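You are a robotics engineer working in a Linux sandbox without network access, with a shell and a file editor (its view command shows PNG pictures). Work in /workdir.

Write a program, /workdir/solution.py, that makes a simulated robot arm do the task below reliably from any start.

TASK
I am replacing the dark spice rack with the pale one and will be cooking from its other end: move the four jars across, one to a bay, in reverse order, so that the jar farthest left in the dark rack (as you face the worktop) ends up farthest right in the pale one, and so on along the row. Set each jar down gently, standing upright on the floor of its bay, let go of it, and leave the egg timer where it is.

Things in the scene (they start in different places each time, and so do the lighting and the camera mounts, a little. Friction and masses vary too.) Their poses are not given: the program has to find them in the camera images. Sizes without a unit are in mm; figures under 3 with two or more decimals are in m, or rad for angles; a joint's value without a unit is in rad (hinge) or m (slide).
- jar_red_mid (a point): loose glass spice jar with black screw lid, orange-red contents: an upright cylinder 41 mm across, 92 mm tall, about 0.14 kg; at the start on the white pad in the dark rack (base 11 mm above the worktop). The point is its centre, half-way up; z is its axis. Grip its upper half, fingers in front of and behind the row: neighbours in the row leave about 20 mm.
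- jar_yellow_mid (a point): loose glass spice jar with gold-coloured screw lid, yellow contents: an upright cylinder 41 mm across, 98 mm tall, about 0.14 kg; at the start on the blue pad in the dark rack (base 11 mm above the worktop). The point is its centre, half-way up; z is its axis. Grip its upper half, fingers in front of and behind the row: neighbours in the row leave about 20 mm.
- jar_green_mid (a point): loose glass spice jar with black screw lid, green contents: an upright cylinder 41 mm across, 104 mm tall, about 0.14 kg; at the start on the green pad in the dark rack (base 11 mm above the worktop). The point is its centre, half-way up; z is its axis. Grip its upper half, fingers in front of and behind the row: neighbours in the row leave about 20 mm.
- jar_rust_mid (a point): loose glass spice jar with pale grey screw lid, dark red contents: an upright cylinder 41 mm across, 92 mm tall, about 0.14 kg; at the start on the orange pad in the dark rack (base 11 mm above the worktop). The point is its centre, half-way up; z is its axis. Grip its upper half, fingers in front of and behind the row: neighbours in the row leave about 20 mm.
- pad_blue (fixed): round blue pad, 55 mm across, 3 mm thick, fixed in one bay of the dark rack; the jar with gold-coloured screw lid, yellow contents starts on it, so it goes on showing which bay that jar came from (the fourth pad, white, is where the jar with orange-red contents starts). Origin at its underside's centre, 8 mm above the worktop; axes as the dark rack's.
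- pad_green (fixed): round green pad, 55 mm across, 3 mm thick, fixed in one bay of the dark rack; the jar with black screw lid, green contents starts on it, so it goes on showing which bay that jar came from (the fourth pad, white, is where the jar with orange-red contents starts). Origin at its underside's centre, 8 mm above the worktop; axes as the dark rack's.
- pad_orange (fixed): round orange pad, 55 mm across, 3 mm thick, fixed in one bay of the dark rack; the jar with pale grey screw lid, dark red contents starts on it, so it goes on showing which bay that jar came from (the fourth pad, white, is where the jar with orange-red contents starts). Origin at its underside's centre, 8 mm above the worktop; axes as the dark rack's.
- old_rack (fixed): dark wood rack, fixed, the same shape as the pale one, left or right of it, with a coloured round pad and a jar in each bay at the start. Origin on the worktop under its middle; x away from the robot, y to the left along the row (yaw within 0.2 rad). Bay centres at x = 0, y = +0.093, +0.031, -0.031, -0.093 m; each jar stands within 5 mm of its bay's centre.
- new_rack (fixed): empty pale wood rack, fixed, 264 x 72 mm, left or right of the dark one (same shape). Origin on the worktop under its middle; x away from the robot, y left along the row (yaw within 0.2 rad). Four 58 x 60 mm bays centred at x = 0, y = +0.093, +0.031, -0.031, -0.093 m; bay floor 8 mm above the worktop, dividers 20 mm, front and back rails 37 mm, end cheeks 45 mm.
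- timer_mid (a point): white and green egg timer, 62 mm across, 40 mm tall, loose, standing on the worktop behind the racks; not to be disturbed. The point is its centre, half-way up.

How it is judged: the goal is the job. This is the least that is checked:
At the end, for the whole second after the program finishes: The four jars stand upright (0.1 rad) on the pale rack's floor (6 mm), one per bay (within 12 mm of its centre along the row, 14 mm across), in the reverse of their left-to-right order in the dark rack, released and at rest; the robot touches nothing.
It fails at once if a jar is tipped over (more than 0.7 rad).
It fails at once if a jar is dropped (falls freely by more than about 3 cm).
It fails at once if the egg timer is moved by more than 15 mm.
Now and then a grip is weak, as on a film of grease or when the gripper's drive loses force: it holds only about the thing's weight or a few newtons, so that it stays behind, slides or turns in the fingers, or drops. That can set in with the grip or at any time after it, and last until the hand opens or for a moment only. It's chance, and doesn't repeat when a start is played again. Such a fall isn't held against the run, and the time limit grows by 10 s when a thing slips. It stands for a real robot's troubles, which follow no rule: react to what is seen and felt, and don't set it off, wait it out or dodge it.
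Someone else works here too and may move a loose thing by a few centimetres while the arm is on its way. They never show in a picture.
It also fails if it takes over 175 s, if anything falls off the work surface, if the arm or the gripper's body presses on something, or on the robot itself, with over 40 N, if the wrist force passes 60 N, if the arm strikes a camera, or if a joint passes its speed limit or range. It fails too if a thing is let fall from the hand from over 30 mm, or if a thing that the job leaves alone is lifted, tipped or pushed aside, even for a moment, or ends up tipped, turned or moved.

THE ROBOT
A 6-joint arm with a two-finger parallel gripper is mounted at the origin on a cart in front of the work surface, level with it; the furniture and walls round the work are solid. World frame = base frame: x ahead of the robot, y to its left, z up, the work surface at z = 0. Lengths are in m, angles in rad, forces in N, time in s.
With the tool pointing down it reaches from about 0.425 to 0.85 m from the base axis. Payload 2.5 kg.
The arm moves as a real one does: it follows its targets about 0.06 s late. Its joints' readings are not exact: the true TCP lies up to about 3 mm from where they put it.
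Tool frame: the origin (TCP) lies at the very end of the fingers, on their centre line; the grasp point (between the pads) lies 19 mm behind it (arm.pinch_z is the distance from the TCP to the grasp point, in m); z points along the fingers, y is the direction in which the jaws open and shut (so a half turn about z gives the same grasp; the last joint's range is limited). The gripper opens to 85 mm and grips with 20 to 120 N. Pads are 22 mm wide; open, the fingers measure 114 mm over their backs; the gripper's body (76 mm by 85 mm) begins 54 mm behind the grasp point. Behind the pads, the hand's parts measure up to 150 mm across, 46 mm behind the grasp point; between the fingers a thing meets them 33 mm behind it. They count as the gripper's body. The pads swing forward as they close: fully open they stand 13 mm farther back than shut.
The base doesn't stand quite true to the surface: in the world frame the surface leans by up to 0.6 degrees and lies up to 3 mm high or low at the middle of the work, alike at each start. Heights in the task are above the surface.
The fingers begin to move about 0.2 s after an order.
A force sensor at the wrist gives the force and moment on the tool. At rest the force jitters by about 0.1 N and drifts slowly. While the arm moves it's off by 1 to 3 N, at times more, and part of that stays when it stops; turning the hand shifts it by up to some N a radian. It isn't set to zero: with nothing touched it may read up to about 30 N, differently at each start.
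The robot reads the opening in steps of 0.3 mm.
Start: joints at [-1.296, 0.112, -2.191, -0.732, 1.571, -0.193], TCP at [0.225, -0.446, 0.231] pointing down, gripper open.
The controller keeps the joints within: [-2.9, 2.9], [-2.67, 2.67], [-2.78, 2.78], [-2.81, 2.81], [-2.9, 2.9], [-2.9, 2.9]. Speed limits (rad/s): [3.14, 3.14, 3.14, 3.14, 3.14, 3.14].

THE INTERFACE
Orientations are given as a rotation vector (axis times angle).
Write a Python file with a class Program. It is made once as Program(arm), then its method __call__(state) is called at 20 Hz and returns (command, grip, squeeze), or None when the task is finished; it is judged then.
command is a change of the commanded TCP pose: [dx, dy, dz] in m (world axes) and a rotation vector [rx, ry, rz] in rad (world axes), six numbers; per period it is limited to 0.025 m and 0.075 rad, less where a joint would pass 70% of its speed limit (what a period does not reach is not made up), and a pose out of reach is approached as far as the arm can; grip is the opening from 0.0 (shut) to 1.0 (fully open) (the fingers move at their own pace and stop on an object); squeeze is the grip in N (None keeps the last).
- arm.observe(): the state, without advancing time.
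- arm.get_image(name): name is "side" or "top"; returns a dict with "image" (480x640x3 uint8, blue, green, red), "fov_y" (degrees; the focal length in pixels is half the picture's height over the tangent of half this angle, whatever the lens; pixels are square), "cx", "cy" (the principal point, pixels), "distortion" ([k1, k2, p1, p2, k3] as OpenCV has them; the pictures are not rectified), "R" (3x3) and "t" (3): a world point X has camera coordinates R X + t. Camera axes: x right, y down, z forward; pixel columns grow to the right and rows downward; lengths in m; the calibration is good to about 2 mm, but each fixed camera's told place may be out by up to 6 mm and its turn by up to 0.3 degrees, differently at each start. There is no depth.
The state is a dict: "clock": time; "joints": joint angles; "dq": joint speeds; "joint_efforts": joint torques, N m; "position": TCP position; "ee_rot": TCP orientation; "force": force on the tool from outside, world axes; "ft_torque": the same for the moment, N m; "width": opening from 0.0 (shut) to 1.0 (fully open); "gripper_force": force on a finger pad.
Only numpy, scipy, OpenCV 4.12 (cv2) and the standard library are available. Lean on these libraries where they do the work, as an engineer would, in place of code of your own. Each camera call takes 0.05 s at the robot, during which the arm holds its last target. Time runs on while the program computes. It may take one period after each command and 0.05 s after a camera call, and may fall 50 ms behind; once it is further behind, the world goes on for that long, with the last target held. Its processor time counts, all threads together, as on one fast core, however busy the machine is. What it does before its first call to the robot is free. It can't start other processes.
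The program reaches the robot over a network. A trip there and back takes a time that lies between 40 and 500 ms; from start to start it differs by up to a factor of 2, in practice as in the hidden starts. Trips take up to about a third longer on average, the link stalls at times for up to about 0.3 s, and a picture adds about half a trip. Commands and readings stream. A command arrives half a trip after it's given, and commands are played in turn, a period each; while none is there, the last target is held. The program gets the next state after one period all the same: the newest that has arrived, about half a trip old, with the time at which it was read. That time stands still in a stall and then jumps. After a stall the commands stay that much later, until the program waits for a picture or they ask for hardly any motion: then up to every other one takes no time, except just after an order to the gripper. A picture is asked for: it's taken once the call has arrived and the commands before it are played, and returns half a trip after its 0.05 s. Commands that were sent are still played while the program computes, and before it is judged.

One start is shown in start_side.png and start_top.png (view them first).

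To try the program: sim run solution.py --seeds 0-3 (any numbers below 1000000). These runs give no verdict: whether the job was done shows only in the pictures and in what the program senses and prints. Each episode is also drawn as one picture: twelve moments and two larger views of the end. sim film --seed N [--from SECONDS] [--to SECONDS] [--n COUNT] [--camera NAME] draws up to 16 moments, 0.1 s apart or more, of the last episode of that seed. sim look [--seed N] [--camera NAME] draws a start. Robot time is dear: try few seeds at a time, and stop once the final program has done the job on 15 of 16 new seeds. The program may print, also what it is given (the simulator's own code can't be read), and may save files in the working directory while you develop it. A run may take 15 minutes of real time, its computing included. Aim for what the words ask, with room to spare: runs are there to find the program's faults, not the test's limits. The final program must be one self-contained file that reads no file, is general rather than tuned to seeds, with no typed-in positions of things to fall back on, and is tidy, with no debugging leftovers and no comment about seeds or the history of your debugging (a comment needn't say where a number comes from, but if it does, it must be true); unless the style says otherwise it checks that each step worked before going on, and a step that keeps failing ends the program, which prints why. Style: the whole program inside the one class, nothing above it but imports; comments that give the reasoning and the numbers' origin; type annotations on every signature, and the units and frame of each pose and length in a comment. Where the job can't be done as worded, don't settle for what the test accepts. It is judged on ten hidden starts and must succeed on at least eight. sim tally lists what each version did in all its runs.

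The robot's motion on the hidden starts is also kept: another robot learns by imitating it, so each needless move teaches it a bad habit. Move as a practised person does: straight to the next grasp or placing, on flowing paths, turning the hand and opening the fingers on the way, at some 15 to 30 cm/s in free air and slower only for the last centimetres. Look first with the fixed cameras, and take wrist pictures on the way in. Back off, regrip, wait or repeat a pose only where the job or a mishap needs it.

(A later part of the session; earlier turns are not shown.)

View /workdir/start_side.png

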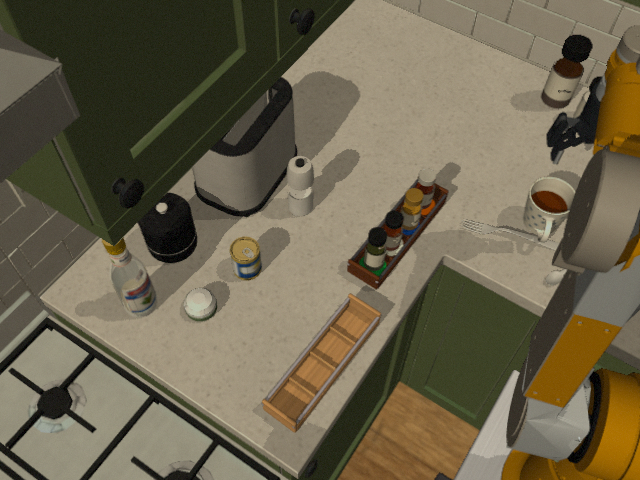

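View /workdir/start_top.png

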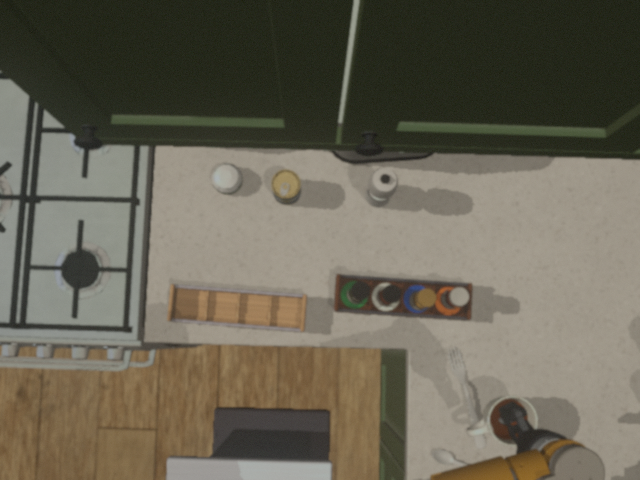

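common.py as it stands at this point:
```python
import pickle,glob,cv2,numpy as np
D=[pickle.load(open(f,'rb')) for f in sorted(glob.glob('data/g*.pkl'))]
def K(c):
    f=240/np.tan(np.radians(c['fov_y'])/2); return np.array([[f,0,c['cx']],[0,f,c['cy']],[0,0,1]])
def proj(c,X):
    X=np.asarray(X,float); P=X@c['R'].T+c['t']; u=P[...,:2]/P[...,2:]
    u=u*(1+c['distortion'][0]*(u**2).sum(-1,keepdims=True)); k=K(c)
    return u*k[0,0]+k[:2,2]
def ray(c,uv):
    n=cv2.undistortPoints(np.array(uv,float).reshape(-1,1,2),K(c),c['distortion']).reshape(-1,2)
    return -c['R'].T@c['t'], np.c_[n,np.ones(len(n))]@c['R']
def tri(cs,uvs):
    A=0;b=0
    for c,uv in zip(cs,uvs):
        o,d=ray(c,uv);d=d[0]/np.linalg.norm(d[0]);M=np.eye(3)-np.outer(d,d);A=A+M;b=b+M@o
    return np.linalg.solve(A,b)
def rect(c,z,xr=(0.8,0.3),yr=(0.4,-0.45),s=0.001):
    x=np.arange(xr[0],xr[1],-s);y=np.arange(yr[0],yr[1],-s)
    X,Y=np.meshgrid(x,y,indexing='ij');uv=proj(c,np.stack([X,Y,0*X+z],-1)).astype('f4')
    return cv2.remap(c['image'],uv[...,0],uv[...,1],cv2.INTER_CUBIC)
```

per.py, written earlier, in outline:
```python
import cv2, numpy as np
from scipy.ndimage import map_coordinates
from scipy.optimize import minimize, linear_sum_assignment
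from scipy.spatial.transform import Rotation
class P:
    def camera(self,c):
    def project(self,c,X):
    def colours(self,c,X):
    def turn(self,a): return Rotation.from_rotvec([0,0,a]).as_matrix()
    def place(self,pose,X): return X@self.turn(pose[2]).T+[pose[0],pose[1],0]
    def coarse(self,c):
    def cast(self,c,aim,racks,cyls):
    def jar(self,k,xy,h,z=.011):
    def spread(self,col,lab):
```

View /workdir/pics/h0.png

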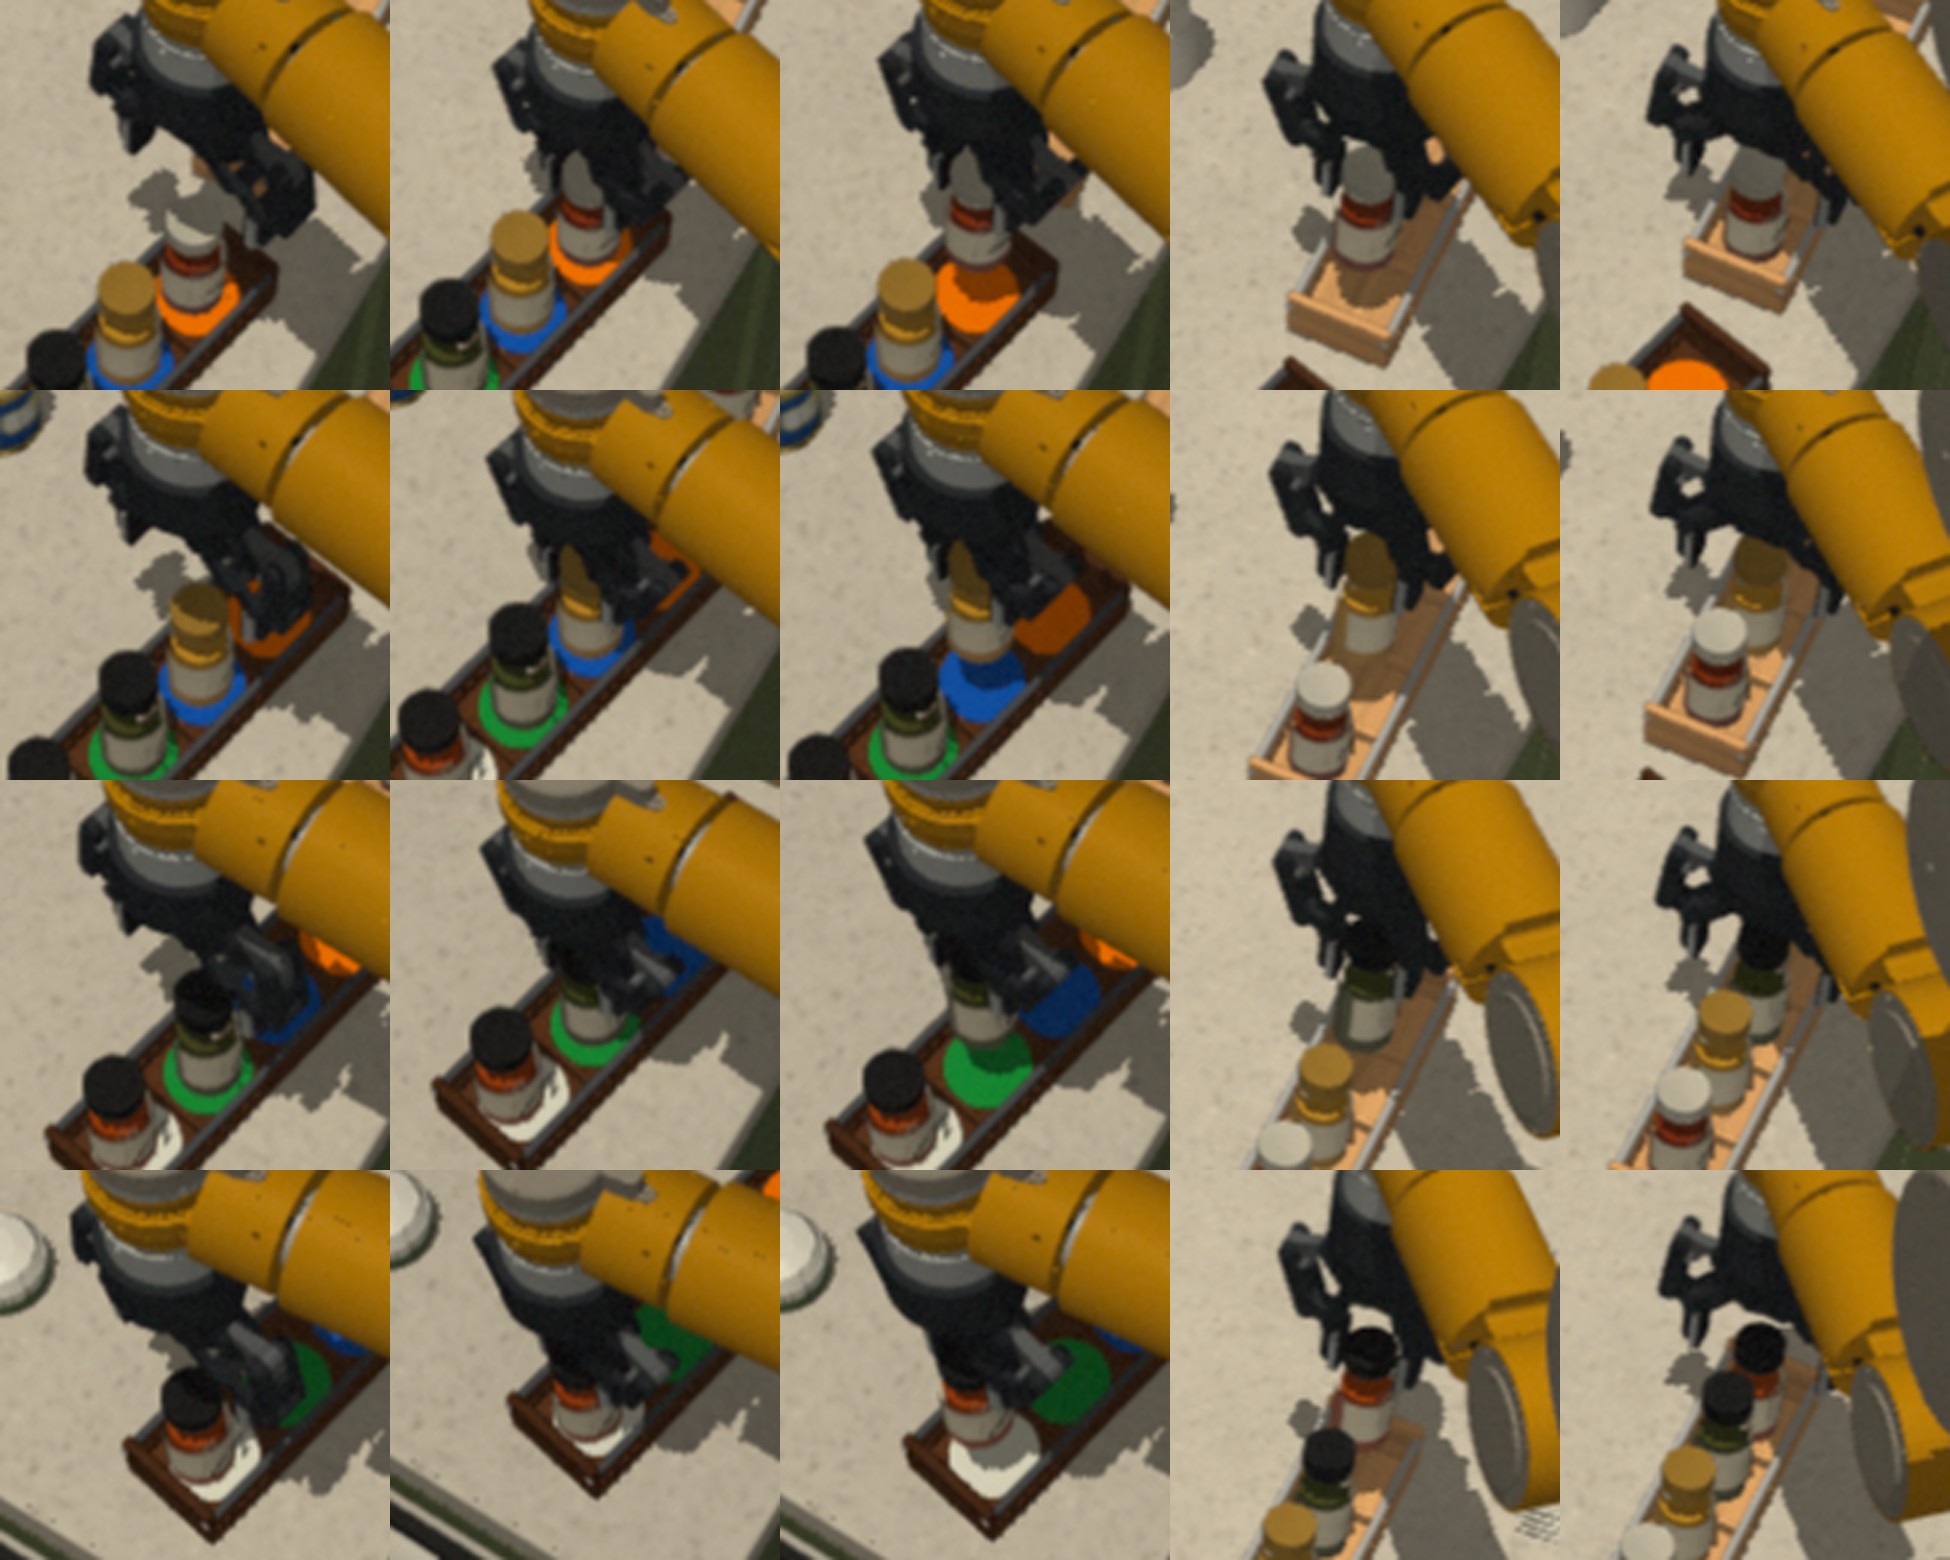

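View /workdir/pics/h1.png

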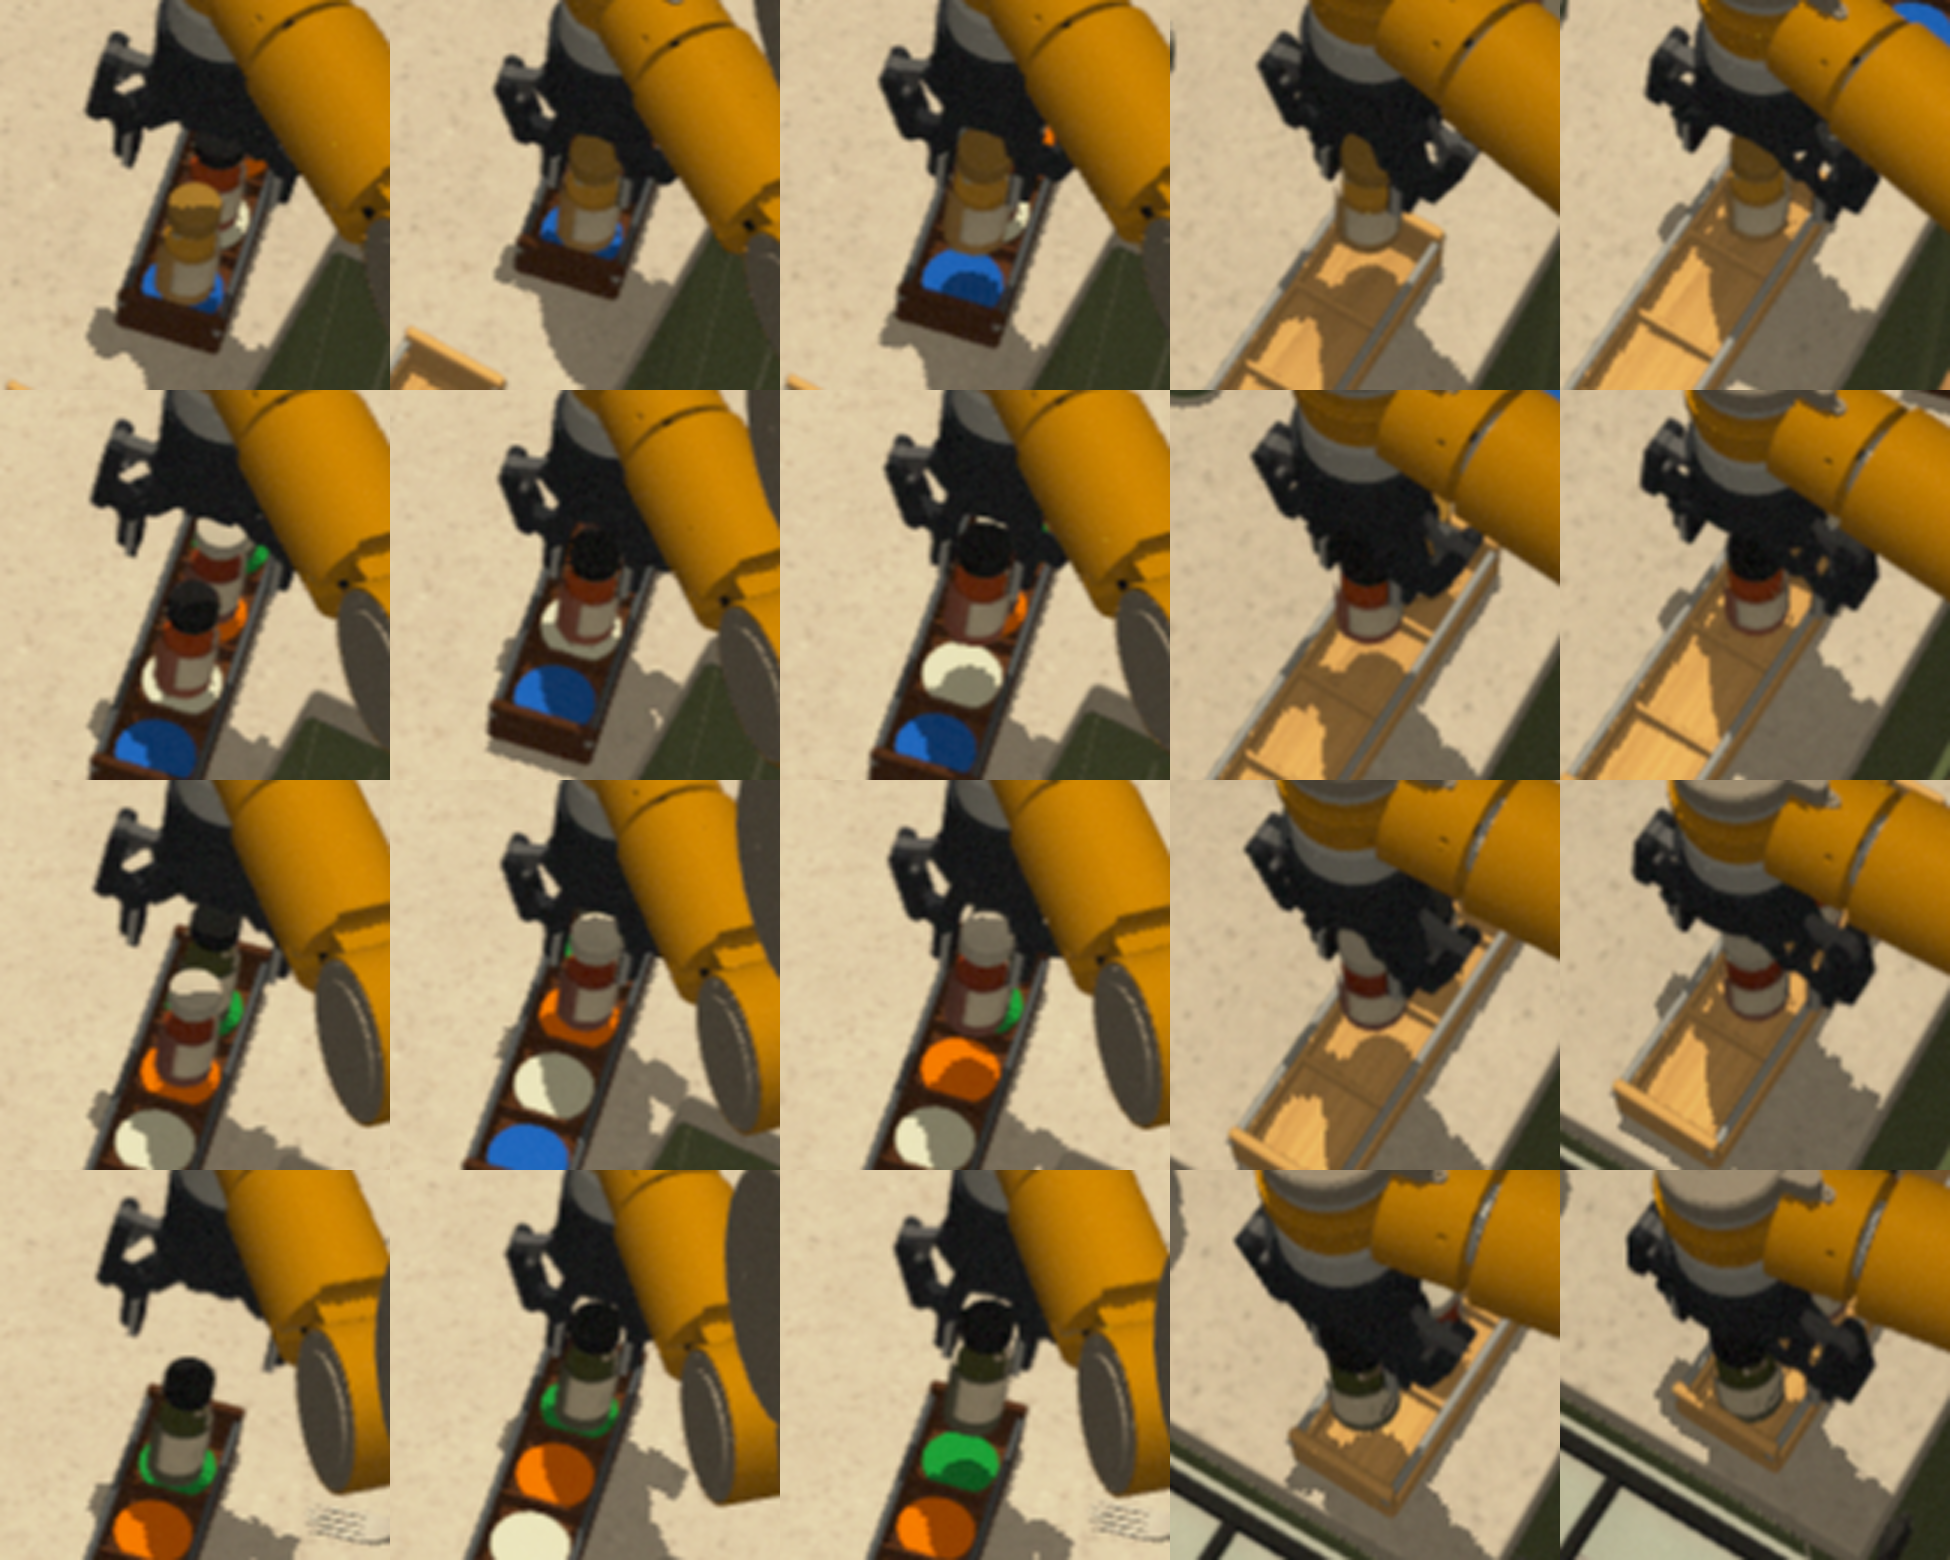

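```bash
cd /workdir; cat > t4.py <<'E'
from common import *
from per import P
np.set_printoptions(precision=1,suppress=True,linewidth=200)
import itertools
for e in(0,1):
  log,pics,info=pickle.load(open(f'data/e{e:03d}.pkl','rb'))
  print(np.array(info)*1e3)
  for tag,g in itertools.groupby(log,lambda r:r[3]):
    g=list(g); s=g[-1][0]
    if tag in('grip','lift','lower','touch','open'): print(tag,s['position']*1e3,np.mean([r[0]['force'] for r in g[-4:]],0),round(s['width']*85,1),round(s['gripper_force'],1))
p=P()
log,pics,info=pickle.load(open(f'data/e001.pkl','rb'))
ims=[]
for k in (3,4,8,9,13,14,18,19):
    tag,cmd,im,s=pics[k]; c=p.camera(im['side']); sh=(info[1]-info[0])/2 if tag=='lift' else (info[3]-info[2])/2
    o=s['position']*[1,1,0]+[sh[0],sh[1],.068]
    v=o-c['eye']; v[2]=0; v/=np.linalg.norm(v); u=np.cross(v,[0,0,1])
    a=np.arange(-.035,.035,.0003); z=np.arange(.135,-.03,-.0003)
    X=o+a[None,:,None]*u+z[:,None,None]*[0,0,1]-.0205*v
    r=p.colours(dict(c,pix=c['image']),X); r=cv2.convertScaleAbs(r,alpha=1.6)
    for zz in range(-20,130,10): r[int((135-zz)/.3),:8 if zz else 30]=255
    ims.append(r)
cv2.imwrite('pics/r.png',np.hstack(ims))
E
python3 t4.py
```

View /workdir/pics/r.png

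```text
[[ 476.    40.9 -198.9]
 [ 466.4   47.6 -192.3]
 [ 484.1 -264.2   86.5]
 [ 476.1 -257.2   94.3]]
grip [453.7 -48.2  69.3] [ 8.4  3.5 -8.9] 39.3 22.4
lift [453.  -48.  126.1] [  7.9   3.4 -11.7] 39.3 22.3
lower [ 472.1 -169.2   73.9] [  6.    4.9 -11.6] 39.3 22.2
touch [ 474.3 -170.6   67. ] [3.7 6.1 4.1] 39.3 23.8
open [ 472.1 -169.2   64.2] [  6.4   4.7 -10.6] 85.0 0.0
grip [465.8  12.9  69.4] [ 8.3  3.5 -8.9] 39.3 23.8
lift [464.3  13.  125.4] [  7.8   3.8 -11.5] 39.3 23.6
lower [ 477.6 -230.8   73.9] [  6.4   5.1 -11.8] 39.3 23.6
touch [ 479.6 -232.4   67.8] [4.1 6.6 3.3] 39.3 24.9
open [ 477.9 -231.    65.2] [  6.1   5.3 -10.6] 85.0 0.0
grip [477.7  73.5  69.1] [ 8.3  3.3 -9.7] 39.3 24.4
lift [477.3  73.7 126.4] [  8.6   3.9 -12.3] 39.3 24.1
lower [ 483.1 -292.5   73.7] [  6.2   5.4 -11.9] 39.3 24.1
touch [ 485.1 -294.3   68.3] [4.5 6.6 2.6] 39.3 25.4
open [ 483.3 -292.7   65.4] [  6.3   5.1 -10.5] 85.0 0.0
grip [489.9 134.4  69.3] [ 8.6  3.6 -8.9] 39.3 22.2
lift [489.3 134.3 126.3] [  7.9   3.5 -11.8] 39.3 22.1
lower [ 488.6 -354.3   73.5] [  6.3   5.5 -11.6] 39.3 22.0
touch [ 490.8 -356.4   69.4] [4.8 6.9 2.8] 39.3 23.4
open [ 488.8 -354.5   65.9] [  6.2   5.1 -10.3] 85.0 0.0
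[[ 451.4 -280.8  179.3]
 [ 454.3 -292.5  178. ]
 [ 461.3   74.9  -37.7]
 [ 464.8   66.1  -37.3]]
grip [ 436.7 -196.3   69.2] [ 0.1 -6.9 -1.5] 39.3 22.6
lift [ 436.2 -196.   126.2] [-0.8 -6.7 -4.2] 39.3 22.4
lower [459.9 -23.7  74.1] [-1.8 -6.9 -4.7] 39.3 22.4
touch [462.9 -24.3  65.1] [-5.4 -6.1 16.7] 39.3 24.4
open [460.2 -23.6  62.2] [-1.7 -7.4 -2.7] 85.0 0.0
grip [ 447.7 -257.2   69.1] [-0.2 -6.8 -3.4] 39.3 22.1
lift [ 447.5 -257.   126.6] [-0.3 -6.6 -3.5] 39.3 22.0
lower [462.2  38.3  73.8] [-1.7 -7.2 -3.5] 39.3 22.0
touch [465.1  38.   64.3] [-5.  -6.3 15.5] 39.3 23.8
open [462.5  38.4  61.6] [-1.5 -7.  -2.4] 85.0 0.0
grip [ 458.7 -318.1   69. ] [-0.2 -6.8 -3.2] 39.3 22.5
lift [ 458.7 -318.   126.3] [-0.5 -6.7 -4.5] 39.3 22.4
lower [464.5 100.5  73.9] [-2.  -6.9 -4. ] 39.3 22.4
touch [467.7 100.5  63.5] [-5.5 -7.  16.6] 39.3 24.3
open [464.8 100.4  60.4] [-1.4 -7.2 -2.7] 85.0 0.0
grip [ 469.8 -379.2   69.1] [-0.1 -6.9 -2.6] 39.3 22.2
lift [ 469.6 -379.   126.5] [-0.6 -6.5 -4.4] 39.3 22.1
lower [466.8 162.3  73.7] [-1.7 -7.  -4.2] 39.3 22.1
touch [469.8 163.   62.8] [-5.1 -7.4 14.6] 39.3 23.8
open [467.1 162.5  59.8] [-1.6 -7.  -2.4] 85.0 0.0
```

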